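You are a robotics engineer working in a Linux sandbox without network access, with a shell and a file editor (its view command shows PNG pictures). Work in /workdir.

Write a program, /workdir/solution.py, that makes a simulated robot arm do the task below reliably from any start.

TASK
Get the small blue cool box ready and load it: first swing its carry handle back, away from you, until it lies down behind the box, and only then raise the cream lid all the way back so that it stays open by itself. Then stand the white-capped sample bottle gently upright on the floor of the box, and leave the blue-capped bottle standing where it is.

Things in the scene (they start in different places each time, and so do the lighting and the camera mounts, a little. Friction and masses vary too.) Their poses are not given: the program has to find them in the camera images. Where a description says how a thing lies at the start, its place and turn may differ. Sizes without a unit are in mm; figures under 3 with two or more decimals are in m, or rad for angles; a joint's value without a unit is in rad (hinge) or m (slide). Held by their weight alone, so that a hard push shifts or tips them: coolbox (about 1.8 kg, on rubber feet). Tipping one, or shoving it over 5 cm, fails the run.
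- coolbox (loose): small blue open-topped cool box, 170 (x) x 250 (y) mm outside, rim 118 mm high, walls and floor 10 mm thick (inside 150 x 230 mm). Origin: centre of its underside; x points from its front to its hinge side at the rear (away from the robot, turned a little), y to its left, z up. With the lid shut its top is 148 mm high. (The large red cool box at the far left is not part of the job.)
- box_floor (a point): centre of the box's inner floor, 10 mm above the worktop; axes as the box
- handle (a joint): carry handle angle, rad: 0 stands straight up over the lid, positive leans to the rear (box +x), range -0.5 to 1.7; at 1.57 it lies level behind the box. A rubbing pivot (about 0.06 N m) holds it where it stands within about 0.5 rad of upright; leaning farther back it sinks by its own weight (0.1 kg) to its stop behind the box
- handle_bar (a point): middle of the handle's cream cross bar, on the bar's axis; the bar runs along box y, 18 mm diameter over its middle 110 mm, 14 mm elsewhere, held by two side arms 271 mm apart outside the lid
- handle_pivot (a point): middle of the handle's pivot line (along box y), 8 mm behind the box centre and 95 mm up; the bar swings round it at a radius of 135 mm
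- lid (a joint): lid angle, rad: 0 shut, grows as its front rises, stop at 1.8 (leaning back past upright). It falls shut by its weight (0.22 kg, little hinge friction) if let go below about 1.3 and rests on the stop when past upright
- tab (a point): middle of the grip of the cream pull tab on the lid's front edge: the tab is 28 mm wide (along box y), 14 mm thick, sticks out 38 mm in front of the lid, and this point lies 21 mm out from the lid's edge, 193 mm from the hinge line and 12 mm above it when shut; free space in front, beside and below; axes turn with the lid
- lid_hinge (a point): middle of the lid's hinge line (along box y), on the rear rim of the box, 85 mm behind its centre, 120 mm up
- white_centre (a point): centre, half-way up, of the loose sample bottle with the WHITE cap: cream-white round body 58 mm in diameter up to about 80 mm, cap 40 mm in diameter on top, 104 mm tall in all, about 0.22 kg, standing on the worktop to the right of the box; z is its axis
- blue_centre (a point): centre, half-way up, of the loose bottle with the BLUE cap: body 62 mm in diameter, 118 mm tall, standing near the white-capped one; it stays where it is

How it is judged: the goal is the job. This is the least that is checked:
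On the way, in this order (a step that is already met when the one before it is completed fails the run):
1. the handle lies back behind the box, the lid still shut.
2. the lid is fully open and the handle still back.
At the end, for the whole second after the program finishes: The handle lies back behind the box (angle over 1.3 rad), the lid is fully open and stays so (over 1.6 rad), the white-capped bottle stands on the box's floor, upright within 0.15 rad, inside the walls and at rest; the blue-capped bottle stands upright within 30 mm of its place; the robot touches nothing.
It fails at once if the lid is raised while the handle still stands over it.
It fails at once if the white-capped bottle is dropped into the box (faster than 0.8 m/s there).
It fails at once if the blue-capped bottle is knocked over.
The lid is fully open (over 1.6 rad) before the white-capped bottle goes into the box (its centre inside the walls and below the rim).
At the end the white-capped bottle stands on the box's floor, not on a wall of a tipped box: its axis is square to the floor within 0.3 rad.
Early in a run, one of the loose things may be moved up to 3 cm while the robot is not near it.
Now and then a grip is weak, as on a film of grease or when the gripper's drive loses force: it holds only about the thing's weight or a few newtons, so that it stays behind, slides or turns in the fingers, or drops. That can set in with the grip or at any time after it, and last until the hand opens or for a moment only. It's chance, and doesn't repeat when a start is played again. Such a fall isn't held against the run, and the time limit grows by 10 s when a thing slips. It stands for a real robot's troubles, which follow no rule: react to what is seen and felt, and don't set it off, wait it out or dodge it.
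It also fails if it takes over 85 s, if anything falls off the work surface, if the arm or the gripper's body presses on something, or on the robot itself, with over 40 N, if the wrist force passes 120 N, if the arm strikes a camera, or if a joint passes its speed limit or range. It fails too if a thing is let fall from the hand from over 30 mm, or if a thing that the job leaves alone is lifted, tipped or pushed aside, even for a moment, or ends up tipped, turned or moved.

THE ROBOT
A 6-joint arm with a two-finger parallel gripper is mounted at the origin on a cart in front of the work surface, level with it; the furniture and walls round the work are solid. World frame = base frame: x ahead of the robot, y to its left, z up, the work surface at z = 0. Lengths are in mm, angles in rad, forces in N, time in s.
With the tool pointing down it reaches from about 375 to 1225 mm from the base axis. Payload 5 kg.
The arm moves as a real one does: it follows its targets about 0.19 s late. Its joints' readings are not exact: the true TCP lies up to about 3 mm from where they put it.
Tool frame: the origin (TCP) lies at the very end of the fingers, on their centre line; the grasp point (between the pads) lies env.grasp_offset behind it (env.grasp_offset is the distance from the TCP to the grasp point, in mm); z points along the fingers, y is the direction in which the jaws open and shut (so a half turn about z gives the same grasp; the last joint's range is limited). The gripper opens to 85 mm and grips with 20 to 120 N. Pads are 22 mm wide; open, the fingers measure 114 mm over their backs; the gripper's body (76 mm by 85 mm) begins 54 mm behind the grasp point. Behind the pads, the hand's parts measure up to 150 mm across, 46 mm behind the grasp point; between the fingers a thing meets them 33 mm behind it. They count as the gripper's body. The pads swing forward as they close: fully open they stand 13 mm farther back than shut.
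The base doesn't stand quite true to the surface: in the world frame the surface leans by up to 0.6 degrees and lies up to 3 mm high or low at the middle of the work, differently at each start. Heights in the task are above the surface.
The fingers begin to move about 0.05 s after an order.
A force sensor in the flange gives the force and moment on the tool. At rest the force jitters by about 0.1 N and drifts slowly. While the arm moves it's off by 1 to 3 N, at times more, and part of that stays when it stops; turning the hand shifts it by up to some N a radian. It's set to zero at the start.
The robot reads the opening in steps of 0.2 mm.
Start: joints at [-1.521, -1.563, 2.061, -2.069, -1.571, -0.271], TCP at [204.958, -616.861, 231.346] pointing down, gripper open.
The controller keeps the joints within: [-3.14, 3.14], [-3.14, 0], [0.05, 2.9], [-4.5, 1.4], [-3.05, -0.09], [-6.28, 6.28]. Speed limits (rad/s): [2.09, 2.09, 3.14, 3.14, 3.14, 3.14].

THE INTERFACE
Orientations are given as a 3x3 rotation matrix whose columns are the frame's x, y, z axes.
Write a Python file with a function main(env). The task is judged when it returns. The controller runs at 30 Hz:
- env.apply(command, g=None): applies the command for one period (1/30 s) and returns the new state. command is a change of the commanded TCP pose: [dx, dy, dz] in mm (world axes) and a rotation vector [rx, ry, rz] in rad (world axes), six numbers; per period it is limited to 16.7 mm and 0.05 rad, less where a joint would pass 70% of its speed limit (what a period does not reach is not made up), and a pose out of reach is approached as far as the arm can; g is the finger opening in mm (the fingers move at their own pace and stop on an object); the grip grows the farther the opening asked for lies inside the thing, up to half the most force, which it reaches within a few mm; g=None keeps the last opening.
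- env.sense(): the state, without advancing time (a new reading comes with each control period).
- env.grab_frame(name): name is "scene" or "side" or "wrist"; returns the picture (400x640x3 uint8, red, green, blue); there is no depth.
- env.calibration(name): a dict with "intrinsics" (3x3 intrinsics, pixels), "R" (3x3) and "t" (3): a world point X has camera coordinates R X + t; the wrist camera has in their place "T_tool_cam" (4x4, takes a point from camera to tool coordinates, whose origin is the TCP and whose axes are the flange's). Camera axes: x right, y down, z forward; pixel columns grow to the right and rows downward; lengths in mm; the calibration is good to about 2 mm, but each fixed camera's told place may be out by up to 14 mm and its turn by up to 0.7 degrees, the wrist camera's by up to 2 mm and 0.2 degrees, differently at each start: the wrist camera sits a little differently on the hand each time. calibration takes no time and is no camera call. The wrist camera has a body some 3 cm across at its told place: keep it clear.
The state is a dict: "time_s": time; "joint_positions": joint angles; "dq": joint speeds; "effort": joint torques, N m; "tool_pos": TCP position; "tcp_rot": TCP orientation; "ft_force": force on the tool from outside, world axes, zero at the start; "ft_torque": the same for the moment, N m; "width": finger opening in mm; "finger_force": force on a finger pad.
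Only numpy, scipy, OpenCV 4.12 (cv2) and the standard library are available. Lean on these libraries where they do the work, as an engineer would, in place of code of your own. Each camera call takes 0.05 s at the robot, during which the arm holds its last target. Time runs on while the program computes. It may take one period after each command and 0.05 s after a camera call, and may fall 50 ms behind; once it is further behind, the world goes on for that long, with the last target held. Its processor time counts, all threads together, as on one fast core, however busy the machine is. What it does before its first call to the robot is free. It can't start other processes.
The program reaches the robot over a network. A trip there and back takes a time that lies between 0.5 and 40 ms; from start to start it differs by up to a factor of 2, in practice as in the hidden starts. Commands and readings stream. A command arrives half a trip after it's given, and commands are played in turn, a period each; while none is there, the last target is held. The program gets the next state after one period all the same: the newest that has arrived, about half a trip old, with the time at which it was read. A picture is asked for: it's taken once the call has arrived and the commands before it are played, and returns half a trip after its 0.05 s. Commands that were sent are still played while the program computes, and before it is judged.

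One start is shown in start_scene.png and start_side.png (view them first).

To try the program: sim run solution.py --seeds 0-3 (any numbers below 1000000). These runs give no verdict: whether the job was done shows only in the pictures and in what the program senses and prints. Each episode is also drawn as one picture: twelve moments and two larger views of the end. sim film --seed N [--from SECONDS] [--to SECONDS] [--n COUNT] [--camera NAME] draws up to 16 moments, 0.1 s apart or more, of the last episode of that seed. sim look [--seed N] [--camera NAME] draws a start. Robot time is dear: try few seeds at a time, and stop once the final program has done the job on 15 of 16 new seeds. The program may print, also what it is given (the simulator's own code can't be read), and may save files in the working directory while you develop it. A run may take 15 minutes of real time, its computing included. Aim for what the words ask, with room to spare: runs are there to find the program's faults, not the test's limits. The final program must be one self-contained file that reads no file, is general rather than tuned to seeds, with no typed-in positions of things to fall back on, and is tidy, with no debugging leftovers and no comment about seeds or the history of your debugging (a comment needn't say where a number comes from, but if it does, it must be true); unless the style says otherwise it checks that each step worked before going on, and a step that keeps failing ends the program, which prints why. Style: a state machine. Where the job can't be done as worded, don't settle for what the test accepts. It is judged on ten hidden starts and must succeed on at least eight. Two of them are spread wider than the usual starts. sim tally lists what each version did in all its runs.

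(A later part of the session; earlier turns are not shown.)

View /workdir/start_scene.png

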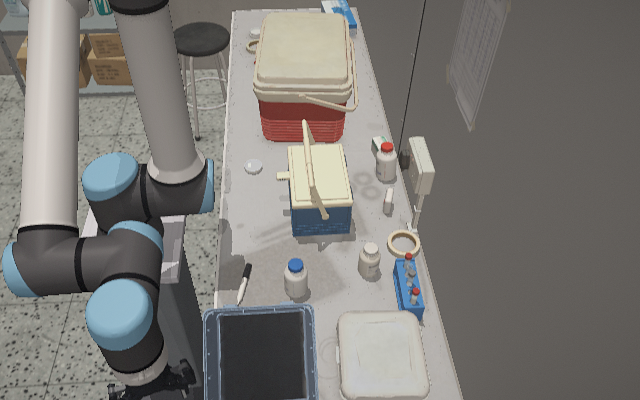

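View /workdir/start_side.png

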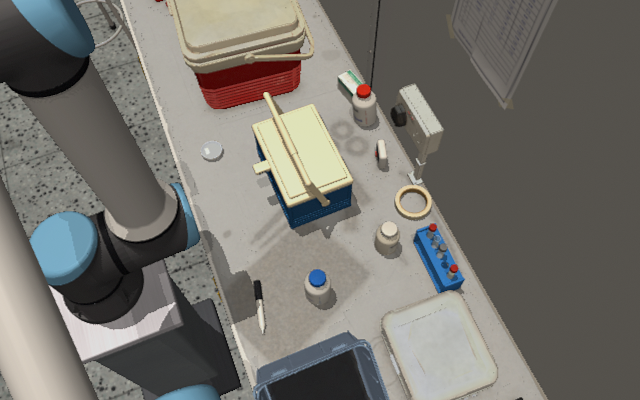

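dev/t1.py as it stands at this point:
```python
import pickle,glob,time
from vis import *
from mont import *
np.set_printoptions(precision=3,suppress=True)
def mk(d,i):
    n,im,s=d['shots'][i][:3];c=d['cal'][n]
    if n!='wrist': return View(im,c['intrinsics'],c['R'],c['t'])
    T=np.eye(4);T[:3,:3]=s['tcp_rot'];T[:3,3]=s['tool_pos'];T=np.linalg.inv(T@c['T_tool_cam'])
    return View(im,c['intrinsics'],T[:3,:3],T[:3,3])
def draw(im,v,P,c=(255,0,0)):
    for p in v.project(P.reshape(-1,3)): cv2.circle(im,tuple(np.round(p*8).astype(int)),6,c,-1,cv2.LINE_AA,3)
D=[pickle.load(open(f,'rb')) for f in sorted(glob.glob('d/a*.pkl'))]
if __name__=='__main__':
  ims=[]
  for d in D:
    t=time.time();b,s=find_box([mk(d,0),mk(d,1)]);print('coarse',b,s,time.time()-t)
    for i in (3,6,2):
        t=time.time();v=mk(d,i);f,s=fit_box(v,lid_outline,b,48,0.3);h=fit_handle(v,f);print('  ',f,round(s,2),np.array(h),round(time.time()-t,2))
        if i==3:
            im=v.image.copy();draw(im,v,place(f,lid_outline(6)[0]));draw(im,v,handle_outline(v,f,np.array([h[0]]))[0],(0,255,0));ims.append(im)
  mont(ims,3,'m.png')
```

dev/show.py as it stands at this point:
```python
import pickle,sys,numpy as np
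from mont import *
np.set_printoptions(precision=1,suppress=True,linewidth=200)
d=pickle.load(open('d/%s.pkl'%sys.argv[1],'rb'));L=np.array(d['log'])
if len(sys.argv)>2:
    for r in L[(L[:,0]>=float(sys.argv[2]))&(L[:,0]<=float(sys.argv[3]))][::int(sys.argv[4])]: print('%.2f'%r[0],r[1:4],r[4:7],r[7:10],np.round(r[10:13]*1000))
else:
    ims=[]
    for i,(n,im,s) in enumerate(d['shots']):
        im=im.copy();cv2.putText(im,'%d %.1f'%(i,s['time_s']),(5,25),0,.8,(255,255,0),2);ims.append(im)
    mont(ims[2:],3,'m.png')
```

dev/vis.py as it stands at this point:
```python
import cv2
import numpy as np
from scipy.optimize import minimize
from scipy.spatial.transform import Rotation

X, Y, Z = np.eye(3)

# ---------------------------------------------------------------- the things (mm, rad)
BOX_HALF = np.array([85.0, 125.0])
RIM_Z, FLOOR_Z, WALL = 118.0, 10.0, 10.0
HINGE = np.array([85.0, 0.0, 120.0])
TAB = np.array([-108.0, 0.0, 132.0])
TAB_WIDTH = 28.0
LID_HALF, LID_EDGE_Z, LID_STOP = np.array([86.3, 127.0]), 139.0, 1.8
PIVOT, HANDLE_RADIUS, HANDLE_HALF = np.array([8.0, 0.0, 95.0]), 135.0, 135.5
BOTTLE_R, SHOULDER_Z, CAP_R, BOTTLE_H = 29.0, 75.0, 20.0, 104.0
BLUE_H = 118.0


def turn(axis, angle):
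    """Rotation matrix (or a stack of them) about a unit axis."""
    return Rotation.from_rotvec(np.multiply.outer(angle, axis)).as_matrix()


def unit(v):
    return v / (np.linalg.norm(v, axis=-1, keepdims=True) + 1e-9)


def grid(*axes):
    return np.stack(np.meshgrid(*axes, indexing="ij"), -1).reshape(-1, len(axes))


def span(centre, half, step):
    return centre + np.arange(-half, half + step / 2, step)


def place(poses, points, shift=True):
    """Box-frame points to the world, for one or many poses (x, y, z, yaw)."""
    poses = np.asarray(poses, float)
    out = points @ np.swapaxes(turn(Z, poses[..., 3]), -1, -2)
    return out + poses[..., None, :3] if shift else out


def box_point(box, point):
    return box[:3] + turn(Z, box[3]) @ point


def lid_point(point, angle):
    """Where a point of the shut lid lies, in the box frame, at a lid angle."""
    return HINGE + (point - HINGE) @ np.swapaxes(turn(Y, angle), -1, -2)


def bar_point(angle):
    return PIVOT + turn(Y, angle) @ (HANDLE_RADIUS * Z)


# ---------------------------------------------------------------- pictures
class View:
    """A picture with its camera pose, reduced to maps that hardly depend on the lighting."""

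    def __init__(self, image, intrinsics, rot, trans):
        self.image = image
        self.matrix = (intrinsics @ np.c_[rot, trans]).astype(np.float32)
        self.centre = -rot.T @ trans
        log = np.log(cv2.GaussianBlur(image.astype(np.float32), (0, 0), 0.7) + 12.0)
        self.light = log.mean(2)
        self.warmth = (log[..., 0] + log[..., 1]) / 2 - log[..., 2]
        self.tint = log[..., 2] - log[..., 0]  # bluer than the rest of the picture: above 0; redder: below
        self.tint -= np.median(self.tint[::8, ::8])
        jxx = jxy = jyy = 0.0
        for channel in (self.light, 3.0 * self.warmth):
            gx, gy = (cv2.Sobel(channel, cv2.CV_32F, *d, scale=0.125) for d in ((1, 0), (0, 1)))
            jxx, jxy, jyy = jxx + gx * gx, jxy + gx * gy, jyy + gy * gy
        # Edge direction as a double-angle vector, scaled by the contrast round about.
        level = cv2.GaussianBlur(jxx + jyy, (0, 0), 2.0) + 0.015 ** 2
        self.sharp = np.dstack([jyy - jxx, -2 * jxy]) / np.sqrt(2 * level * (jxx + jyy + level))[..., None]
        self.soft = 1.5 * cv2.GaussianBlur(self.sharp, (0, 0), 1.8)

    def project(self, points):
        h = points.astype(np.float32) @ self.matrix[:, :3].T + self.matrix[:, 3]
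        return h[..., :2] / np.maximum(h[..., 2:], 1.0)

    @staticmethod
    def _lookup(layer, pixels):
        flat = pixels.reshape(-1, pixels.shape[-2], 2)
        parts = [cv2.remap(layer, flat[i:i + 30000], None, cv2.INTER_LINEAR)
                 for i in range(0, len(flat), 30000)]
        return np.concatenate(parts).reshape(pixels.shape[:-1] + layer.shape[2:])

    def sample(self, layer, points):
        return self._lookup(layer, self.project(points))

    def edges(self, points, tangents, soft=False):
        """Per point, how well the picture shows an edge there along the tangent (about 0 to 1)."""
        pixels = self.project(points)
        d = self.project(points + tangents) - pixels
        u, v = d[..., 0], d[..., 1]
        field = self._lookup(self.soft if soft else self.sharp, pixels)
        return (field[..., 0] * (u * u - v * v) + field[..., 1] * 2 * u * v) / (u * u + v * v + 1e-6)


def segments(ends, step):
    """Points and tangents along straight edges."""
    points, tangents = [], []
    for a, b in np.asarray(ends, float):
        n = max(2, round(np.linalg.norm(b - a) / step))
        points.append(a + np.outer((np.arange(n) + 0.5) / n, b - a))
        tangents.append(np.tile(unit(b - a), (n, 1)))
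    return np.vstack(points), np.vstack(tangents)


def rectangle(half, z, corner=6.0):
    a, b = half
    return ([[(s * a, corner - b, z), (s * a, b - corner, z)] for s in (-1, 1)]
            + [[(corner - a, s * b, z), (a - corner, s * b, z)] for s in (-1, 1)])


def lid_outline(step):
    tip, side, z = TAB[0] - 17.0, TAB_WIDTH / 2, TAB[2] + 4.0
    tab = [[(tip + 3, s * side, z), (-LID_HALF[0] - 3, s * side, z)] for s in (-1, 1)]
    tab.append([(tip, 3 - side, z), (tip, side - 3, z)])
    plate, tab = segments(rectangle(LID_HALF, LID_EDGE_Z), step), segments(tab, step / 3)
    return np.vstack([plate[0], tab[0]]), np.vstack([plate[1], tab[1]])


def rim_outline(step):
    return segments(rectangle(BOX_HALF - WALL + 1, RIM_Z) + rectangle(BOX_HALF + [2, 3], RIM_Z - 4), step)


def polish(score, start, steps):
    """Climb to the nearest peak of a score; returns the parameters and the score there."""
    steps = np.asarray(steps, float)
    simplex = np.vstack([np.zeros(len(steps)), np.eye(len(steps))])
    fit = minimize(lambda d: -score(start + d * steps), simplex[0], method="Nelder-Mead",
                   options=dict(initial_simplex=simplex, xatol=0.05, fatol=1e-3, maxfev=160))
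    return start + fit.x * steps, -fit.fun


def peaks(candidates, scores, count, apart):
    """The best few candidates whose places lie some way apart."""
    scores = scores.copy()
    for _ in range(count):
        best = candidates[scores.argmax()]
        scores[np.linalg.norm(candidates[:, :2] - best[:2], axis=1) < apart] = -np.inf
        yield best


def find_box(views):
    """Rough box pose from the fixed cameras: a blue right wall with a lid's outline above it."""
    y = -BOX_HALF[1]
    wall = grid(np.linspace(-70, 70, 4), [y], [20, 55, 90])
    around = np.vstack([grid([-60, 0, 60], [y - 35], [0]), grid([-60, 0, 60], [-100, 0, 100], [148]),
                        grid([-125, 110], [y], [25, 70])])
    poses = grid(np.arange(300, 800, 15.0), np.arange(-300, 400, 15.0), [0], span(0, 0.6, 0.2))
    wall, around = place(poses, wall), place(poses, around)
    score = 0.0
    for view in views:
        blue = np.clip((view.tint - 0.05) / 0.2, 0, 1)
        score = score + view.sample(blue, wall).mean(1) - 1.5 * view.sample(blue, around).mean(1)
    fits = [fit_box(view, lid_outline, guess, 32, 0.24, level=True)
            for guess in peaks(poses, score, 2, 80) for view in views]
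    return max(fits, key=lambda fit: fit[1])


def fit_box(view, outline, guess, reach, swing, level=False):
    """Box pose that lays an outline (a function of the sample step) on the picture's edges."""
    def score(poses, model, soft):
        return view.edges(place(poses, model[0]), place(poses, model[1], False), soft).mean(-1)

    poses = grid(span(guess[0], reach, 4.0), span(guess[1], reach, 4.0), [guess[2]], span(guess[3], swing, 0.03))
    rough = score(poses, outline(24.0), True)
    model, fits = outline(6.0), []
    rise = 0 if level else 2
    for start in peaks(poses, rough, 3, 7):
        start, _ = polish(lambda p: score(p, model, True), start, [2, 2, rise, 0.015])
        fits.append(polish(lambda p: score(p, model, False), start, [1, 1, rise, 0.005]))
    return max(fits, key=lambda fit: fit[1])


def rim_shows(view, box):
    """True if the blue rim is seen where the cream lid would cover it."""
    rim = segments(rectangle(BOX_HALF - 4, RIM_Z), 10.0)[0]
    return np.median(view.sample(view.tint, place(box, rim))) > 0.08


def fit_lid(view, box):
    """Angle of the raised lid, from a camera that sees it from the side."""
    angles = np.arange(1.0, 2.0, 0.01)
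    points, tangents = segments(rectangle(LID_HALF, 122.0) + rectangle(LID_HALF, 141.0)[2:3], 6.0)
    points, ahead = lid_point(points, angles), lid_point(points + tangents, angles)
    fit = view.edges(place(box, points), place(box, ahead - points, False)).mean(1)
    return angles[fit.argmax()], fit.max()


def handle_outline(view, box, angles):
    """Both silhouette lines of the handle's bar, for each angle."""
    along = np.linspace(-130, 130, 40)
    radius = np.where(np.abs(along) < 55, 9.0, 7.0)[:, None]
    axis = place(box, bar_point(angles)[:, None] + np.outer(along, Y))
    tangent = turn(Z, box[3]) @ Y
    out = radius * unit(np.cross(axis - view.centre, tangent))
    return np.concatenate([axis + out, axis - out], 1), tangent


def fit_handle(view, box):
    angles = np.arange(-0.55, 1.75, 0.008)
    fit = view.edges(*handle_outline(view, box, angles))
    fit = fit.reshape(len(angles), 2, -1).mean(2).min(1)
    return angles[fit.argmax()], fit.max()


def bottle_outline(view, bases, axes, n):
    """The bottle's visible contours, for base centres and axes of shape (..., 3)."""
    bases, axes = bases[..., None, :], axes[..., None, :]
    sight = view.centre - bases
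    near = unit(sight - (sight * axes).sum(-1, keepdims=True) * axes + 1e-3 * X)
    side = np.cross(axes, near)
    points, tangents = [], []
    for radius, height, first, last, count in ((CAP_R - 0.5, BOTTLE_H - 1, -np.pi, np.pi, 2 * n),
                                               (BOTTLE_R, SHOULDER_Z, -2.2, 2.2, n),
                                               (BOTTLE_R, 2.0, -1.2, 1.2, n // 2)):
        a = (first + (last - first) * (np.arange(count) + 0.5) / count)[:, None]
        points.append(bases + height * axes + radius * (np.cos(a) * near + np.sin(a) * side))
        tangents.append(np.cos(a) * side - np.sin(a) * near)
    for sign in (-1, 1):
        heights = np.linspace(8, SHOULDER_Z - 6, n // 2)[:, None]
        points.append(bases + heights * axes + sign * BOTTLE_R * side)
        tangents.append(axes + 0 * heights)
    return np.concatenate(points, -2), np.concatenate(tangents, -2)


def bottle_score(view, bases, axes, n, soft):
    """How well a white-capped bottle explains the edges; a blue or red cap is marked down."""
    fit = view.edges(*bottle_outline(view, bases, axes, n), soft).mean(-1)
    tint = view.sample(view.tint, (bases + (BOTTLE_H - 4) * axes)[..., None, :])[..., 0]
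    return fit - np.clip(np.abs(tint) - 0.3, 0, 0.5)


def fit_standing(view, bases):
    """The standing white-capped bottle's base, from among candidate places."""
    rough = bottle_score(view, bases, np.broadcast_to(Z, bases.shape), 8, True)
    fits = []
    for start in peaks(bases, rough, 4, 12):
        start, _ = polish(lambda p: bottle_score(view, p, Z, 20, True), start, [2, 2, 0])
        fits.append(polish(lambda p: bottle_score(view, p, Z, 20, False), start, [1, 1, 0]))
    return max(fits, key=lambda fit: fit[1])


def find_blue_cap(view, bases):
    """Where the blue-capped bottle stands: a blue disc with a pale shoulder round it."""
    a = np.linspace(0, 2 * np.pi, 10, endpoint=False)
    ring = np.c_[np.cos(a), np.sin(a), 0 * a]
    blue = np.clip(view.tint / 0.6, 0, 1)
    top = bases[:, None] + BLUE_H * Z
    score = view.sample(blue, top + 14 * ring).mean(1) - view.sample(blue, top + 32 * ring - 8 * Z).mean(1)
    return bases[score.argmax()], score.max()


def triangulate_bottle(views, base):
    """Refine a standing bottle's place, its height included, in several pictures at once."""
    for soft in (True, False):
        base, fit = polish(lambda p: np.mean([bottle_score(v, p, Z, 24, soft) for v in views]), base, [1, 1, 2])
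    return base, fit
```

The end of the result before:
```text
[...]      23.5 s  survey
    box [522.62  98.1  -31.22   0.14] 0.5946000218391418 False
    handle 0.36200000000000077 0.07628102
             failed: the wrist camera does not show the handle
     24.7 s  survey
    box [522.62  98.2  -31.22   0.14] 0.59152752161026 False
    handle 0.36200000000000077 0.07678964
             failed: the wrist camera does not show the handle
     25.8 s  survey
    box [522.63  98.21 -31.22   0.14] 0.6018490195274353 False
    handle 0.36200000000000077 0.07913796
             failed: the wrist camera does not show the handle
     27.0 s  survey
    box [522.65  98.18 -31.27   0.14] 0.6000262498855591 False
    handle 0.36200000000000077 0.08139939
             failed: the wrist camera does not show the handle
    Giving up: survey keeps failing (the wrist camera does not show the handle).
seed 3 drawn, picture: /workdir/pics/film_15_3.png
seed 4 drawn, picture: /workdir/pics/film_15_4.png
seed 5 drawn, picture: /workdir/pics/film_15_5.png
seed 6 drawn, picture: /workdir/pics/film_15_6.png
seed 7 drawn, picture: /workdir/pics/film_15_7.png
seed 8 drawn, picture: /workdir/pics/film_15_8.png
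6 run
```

```bash
cd /workdir/dev; cat > t7.py <<'E'
from t1 import *
RUNS={'r98910':[528,112.35,-2,.05],'r37498':[597,61.5,1,-.15],'r23493':[573.5,49.6,-1.2,-.07],'r3955':[552.6,120.5,4.6,-.04],'r3886':[581.7,119.7,3.2,-.09],'r58242':[520.5,96.6,.2,.13]}
ims=[]
for n,b in RUNS.items():
    r=pickle.load(open('d/%s.pkl'%n,'rb'));b=fit_box(mk(r,3),lid_outline,np.array(b),4,.03)[0]
    v=mk(r,5);out=[]
    for half,z in((BOX_HALF-WALL+1,RIM_Z),(BOX_HALF+[2,3],RIM_Z-4)):
        for k in range(4):
            ds=np.arange(-8,8,.25);sc=[]
            for dd in ds:
                P,T=segments(rectangle(half+dd,z)[k:k+1],4);sc.append(v.edges(place(b,P),place(b,T,False)).mean())
            out.append((ds[np.argmax(sc)],max(sc)))
    print(n,np.array(out).T)
    im=v.image.copy();draw(im,v,place(b,rim_outline(8)[0]));ims.append(im[50:300,160:480])
    v=mk(r,4);im=v.image.copy();draw(im,v,place(b,lid_outline(8)[0]));ims.append(im[120:370,160:480])
mont(ims,4,'m.png',1.5)
E
python3 t7.py; python3 show.py r23493 11.8 17.4 6
```

View /workdir/dev/m.png

```text
r98910 [[ 5.75   2.    -1.75   1.25  -4.75  -7.5   -4.    -1.25 ]
 [ 0.728  0.832  0.923  0.782  0.743  0.834  0.756  0.575]]
r37498 [[ 6.75   1.    -1.25   0.5   -4.    -8.    -3.75  -2.   ]
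 [ 0.833  0.864  0.849  0.859  0.819  0.728  0.754  0.698]]
r23493 [[ 6.     2.    -3.25   2.75  -4.75  -7.75  -6.    -8.   ]
 [ 0.904  0.928  0.888  0.919  0.922  0.91   0.783  0.922]]
r3955 [[ 6.75   1.    -2.75   1.5   -4.    -8.    -5.25  -1.   ]
 [ 0.736  0.908  0.838  0.884  0.728  0.712  0.724  0.674]]
r3886 [[-2.5    2.25  -3.25   2.75  -4.75  -7.5   -6.    -8.   ]
 [ 0.631  0.822  0.857  0.76   0.619  0.827  0.75   0.761]]
r58242 [[ 6.75   1.    -2.     1.    -3.75  -1.    -4.5   -1.5  ]
 [ 0.91   0.922  0.873  0.891  0.892  0.675  0.768  0.709]]
11.80 [462.9  57.7 129.1] [ 1.9 -2.5 -0.1] [55.  0. -1.] [-119. -155.   50.]
12.00 [462.7  57.7 120.7] [ 3.  -2.1  0.3] [55.  0. -1.] [-147. -190.   75.]
12.20 [462.8  57.7 119.1] [ 3.  -2.1  0.1] [47.9  0.  27. ] [-122. -165.   63.]
12.40 [462.9  57.5 119.1] [-2.3 -5.2  8.1] [27.5 24.3 27. ] [-975. 1243. -137.]
12.60 [462.9  57.5 119.1] [-1.6 -5.1  6.8] [27.5 24.3 -1. ] [-979. 1057. -125.]
12.80 [462.9  57.5 120.5] [ 4.1 -6.  -1.6] [27.5 24.  -1. ] [-1186.  -401.  -114.]
13.00 [463.4  57.5 126.1] [ 4.4 -6.5 -3.9] [27.5 23.9 -1. ] [-1105.  -423.   -28.]
13.20 [464.6  57.4 135.8] [ 4.6 -6.7 -4.8] [27.5 23.9 -1. ] [-1400.  -296.    10.]
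13.40 [467.2  57.1 149.1] [ 3.1 -7.1 -3.4] [27.5 23.8 -1. ] [-1488.  -110.   -33.]
13.60 [471.6  56.8 165.4] [ 2.5 -6.7 -3.4] [27.5 23.8 -1. ] [-1475.    83.    10.]
13.80 [478.5  56.3 183.8] [ 2.2 -7.6 -3.6] [27.5 23.8 -1. ] [-1476.   232.    12.]
14.00 [488.3  55.6 203.5] [ 2.  -7.4 -2.5] [27.5 23.9 -1. ] [-1524.   396.    34.]
14.20 [501.3  54.6 223.3] [ 1.2 -7.5 -3. ] [27.5 24.  -1. ] [-1602.   626.    -1.]
14.40 [517.4  53.4 242.3] [ 0.9 -8.7 -1.8] [27.5 24.1 -1. ] [-1670.   765.     2.]
14.60 [536.3  52.  259.7] [-1.2 -8.9 -0.5] [27.5 24.3 -1. ] [-1736.  1261.     5.]
14.80 [557.5  50.4 274.6] [-2.4 -9.3  0.9] [27.5 24.6 -1. ] [-1819.  1471.     8.]
15.00 [580.2  48.6 286.5] [-1.6 -8.8  2.9] [27.5 24.9 -1. ] [-1943.  1566.    27.]
15.20 [603.4  46.9 295.2] [-3.9 -9.7  5.1] [27.5 25.4 -1. ] [-2058.  1622.    17.]
15.40 [626.2  45.1 300.6] [ -1.9 -11.    6.3] [27.5 25.9 -1. ] [-2264.  1527.    42.]
15.60 [647.6  43.5 303.3] [ -1.8 -10.1   8.5] [27.5 26.5 -1. ] [-2350.  1406.    43.]
15.80 [666.8  42.  303.7] [ -0.2 -11.9   9. ] [27.5 27.  -1. ] [-2552.  1134.    52.]
16.00 [682.9  40.8 302.6] [  0.3 -12.1  10.4] [27.5 27.5 -1. ] [-2513.   839.    83.]
16.20 [695.5  39.9 300.8] [  1.3 -12.1  11. ] [27.5 28.  -1. ] [-2720.   691.   118.]
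16.40 [704.1  39.2 299. ] [  1.9 -12.6  11.6] [27.5 28.4 -1. ] [-2624.   501.   115.]
16.60 [708.2  39.  298. ] [  2.5 -11.6  11.2] [27.5 28.5 -1. ] [-2521.   435.   171.]
16.80 [709.1  38.9 297.8] [  1.5 -11.9  11.8] [27.5 28.5 -1. ] [-2530.   497.   119.]
17.00 [708.8  39.3 297. ] [ 2.4 -1.7  0.2] [34.6  0.  55. ] [-111.  -89.   29.]
17.20 [708.7  39.6 296.6] [ 2.  -2.4  0.3] [55.  0. 55.] [-149. -128.   32.]
17.40 [708.6  39.7 297.3] [ 2.  -2.3 -0.7] [55.  0. -1.] [-140. -141.   38.]
```

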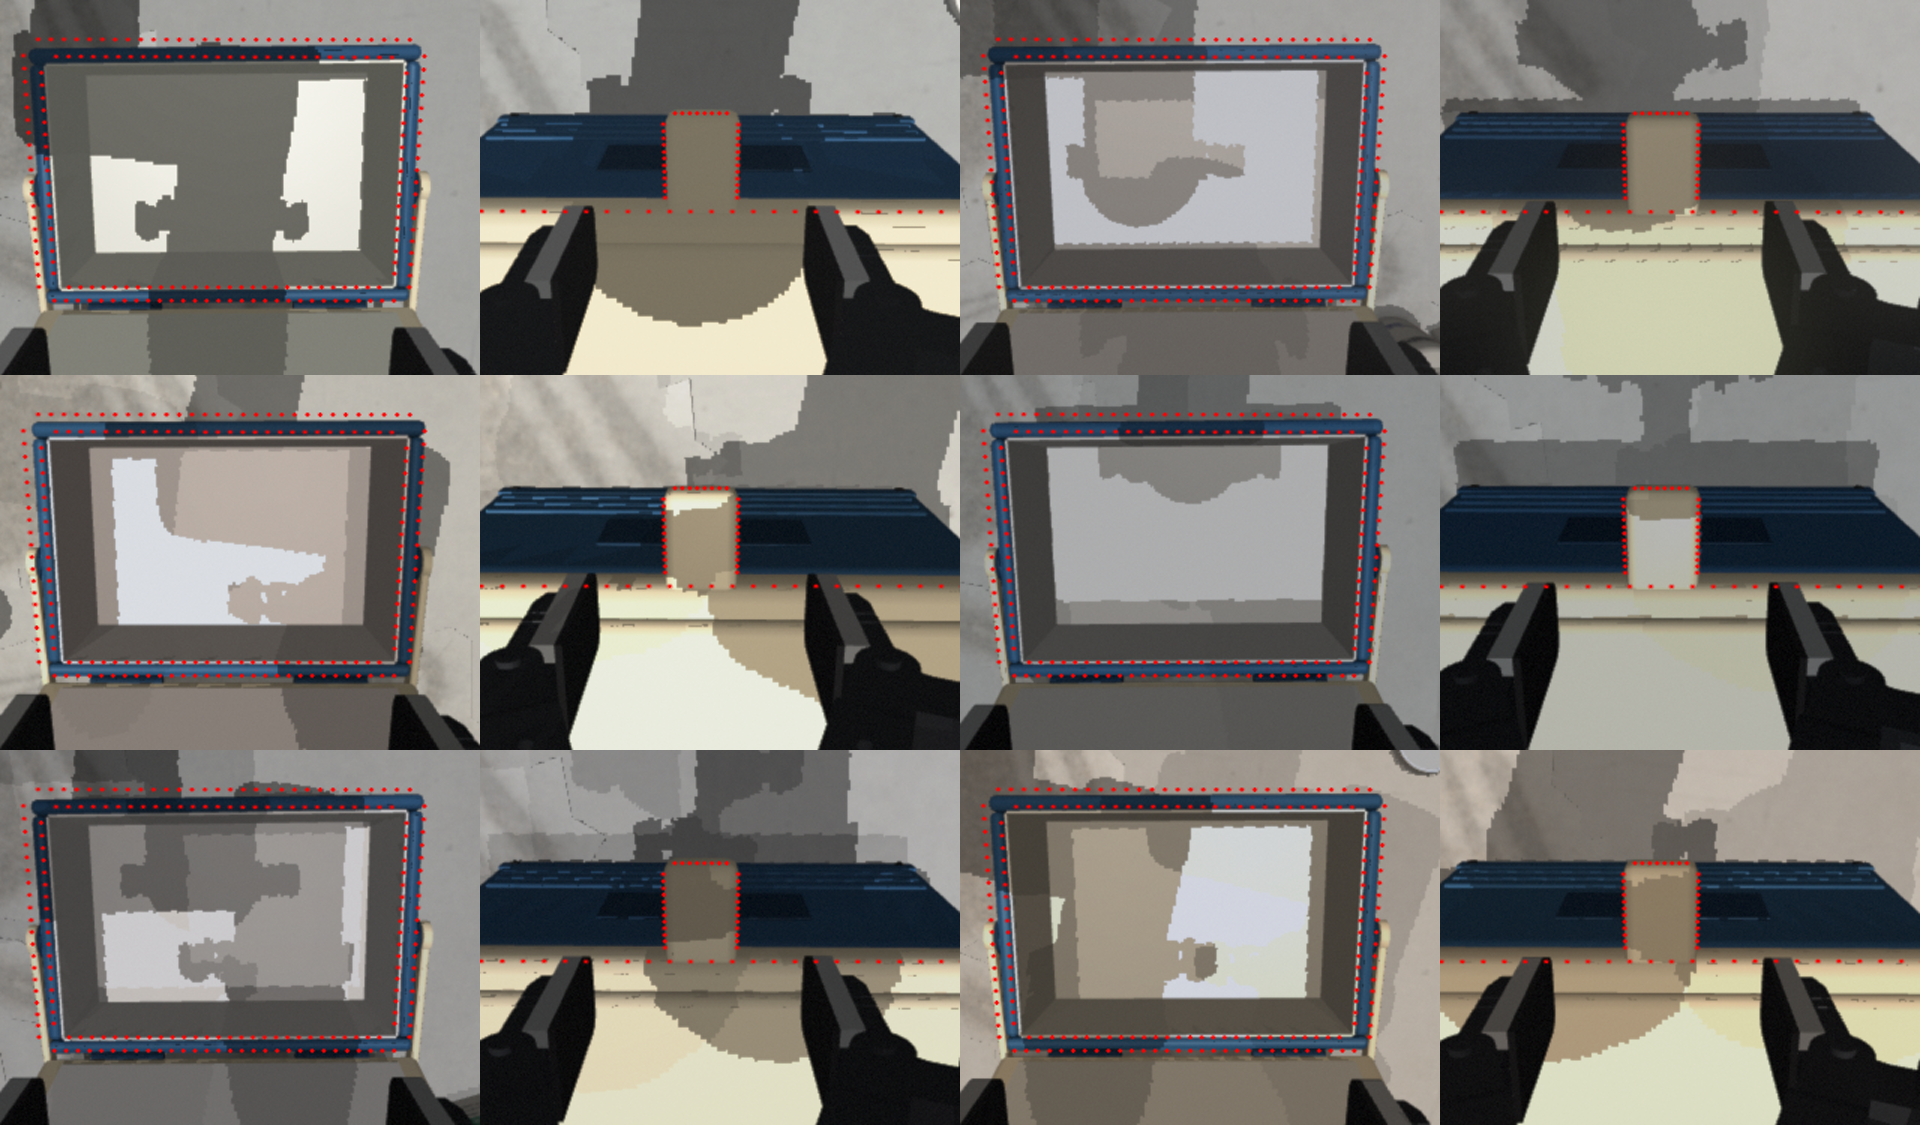

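```bash
cd /workdir/dev; python3 - <<'E'
s=open('vis.py').read()
s=s.replace("rectangle(BOX_HALF - WALL + 1, RIM_Z) + rectangle(BOX_HALF + [2, 3], RIM_Z - 4)","rectangle(BOX_HALF - WALL, RIM_Z) + rectangle(BOX_HALF, RIM_Z - 4)")
s=s.replace("segments(rectangle(LID_HALF, LID_EDGE_Z), step)","segments(np.array(rectangle(LID_HALF, LID_EDGE_Z)) - 1.5 * X, step)")
a=s.index("def triangulate_bottle");s=s[:a].rstrip()+"\n"
s=s.replace('''def fit_box(view, outline, guess, reach, swing, level=False):
    """Box pose that lays an outline (a function of the sample step) on the picture's edges."""
    def score(poses, model, soft):
        return view.edges(place(poses, model[0]), place(poses, model[1], False), soft).mean(-1)
''','''def fit_box(view, outline, guess, reach, swing, level=True):
    """Box pose that lays an outline on the picture's edges; with level, its height is kept."""
    def score(poses, model, soft):
        fit = view.edges(place(poses, model[0]), place(poses, model[1], False), soft).mean(-1)
        return fit - 0.05 * np.maximum(np.abs(poses[..., 2]) - 8, 0)
''')
s=s.replace("32, 0.24, level=True)","32, 0.24)")
open('vis.py','w').write(s)
E
cat > t8.py <<'E'
from t1 import *
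RUNS={'r98910':[528,112.35,-2,.05],'r37498':[597,61.5,1,-.15],'r23493':[573.5,49.6,-1.2,-.07],'r3955':[552.6,120.5,4.6,-.04],'r3886':[581.7,119.7,3.2,-.09],'r58242':[520.5,96.6,.2,.13]}
ims=[]
def rt(v,b): return np.median(v.sample(v.tint,place(b,segments(rectangle(BOX_HALF-5,RIM_Z),10)[0])))
for n,b in RUNS.items():
    r=pickle.load(open('d/%s.pkl'%n,'rb'));b=np.array(b);b[2]=0;b=fit_box(mk(r,3),lid_outline,b+[20,-20,0,.05],64,.15,False)[0];print(n,b)
    for i in (2,3,5):
        v=mk(r,i);f,s=fit_box(v,rim_outline,b,64,.15);g,t=fit_box(v,lid_outline,b,64,.15,False);print('  ',i,f-b,round(s,2),round(rt(v,f),2),g-b,round(t,2))
    I=[i for i,s in enumerate(r['shots']) if s[0]=='wrist' and s[2]['tool_pos'][1]<-150]
    for i in I:
        v=mk(r,i);p=np.r_[r['shots'][I[-1]][2]['tool_pos'][:2],b[2]];q,s=fit_standing(v,p+grid(span(0,40,2),span(0,40,2),[0]));print('   bottle',q,s)
        im=v.image.copy();draw(im,v,bottle_outline(v,q,Z,20)[0]);ims.append(im)
mont(ims,3,'m.png',1)
E
python3 t8.py
```

View /workdir/dev/m.png

```text
r98910 [529.473 112.365  -2.042   0.046]
   2 [ 8.583 11.967  0.    -0.   ] 0.32 -0.17 [ 0.359  0.164  0.829 -0.001] 0.74
   3 [ 8.599 10.446  0.    -0.   ] 0.32 -0.17 [0.013 0.033 0.072 0.   ] 0.76
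   5 [1.072 1.482 0.    0.01 ] 0.69 0.7 [-16.658  19.032   2.278   0.009] 0.3
   bottle [ 476.56  -185.5     -2.042] 0.4222516417503357
   bottle [ 472.754 -185.969   -2.042] 0.3607669472694397
   bottle [ 471.053 -186.065   -2.042] 0.30626338720321655
r37498 [598.479  61.244   1.097  -0.152]
   2 [  8.091 -11.117   0.     -0.003] 0.36 -0.1 [ 0.209  0.354 -0.01  -0.001] 0.72
   3 [ 8.977 -1.563  0.    -0.001] 0.44 -0.08 [-0.008  0.017 -0.027  0.   ] 0.78
   5 [0.212 0.892 0.    0.008] 0.75 0.68 [ 3.695 -6.783 -9.095  0.01 ] 0.38
   bottle [ 552.9   -272.267    1.097] 0.4598022997379303
   bottle [ 553.917 -272.82     1.097] 0.5593966841697693
   bottle [ 554.341 -273.168    1.097] 0.45604702830314636
r23493 [574.981  49.43   -1.096  -0.073]
   2 [ 8.679 -9.712  0.    -0.004] 0.38 -0.18 [ 0.299  0.298  0.164 -0.001] 0.73
   3 [  8.15  -10.788   0.     -0.006] 0.4 -0.18 [0.012 0.073 0.052 0.   ] 0.73
   5 [0.729 3.088 0.    0.002] 0.69 0.74 [ 6.483 10.258 -6.907  0.001] 0.34
r3955 [554.067 120.354   4.786  -0.036]
   2 [ 6.358 -1.448  0.    -0.005] 0.4 -0.07 [ 0.014  0.395 -1.072  0.   ] 0.66
   3 [ 8.92  -0.634  0.    -0.   ] 0.47 -0.05 [ 0.012  0.05  -0.089  0.   ] 0.77
   5 [0.255 2.231 0.    0.01 ] 0.77 0.79 [ -5.148 -12.305 -11.028   0.009] 0.41
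   bottle [ 511.763 -187.837    4.786] 0.4674776792526245
   bottle [ 512.412 -187.608    4.786] 0.36820393800735474
   bottle [ 512.903 -188.142    4.786] 0.3387942612171173
r3886 [582.645 119.501   3.775  -0.094]
   2 [11.479 -1.135  0.    -0.008] 0.31 -0.17 [ 0.121  0.565 -0.38  -0.001] 0.68
   3 [ 9.19  -1.086  0.    -0.001] 0.41 -0.17 [0.101 0.035 0.098 0.001] 0.75
   5 [2.035 2.947 0.    0.01 ] 0.72 0.76 [-13.078 -11.421  -7.242   0.008] 0.36
r58242 [521.849  96.783   0.522   0.128]
   2 [-6.554 10.915  0.    -0.001] 0.32 -0.18 [-0.051  0.259 -0.656 -0.001] 0.72
   3 [ 8.942  0.886  0.    -0.001] 0.45 -0.05 [ 0.013  0.029 -0.123  0.   ] 0.75
   5 [-0.461  1.494  0.     0.005] 0.73 0.78 [ 3.236  9.76  -8.491  0.006] 0.33
```

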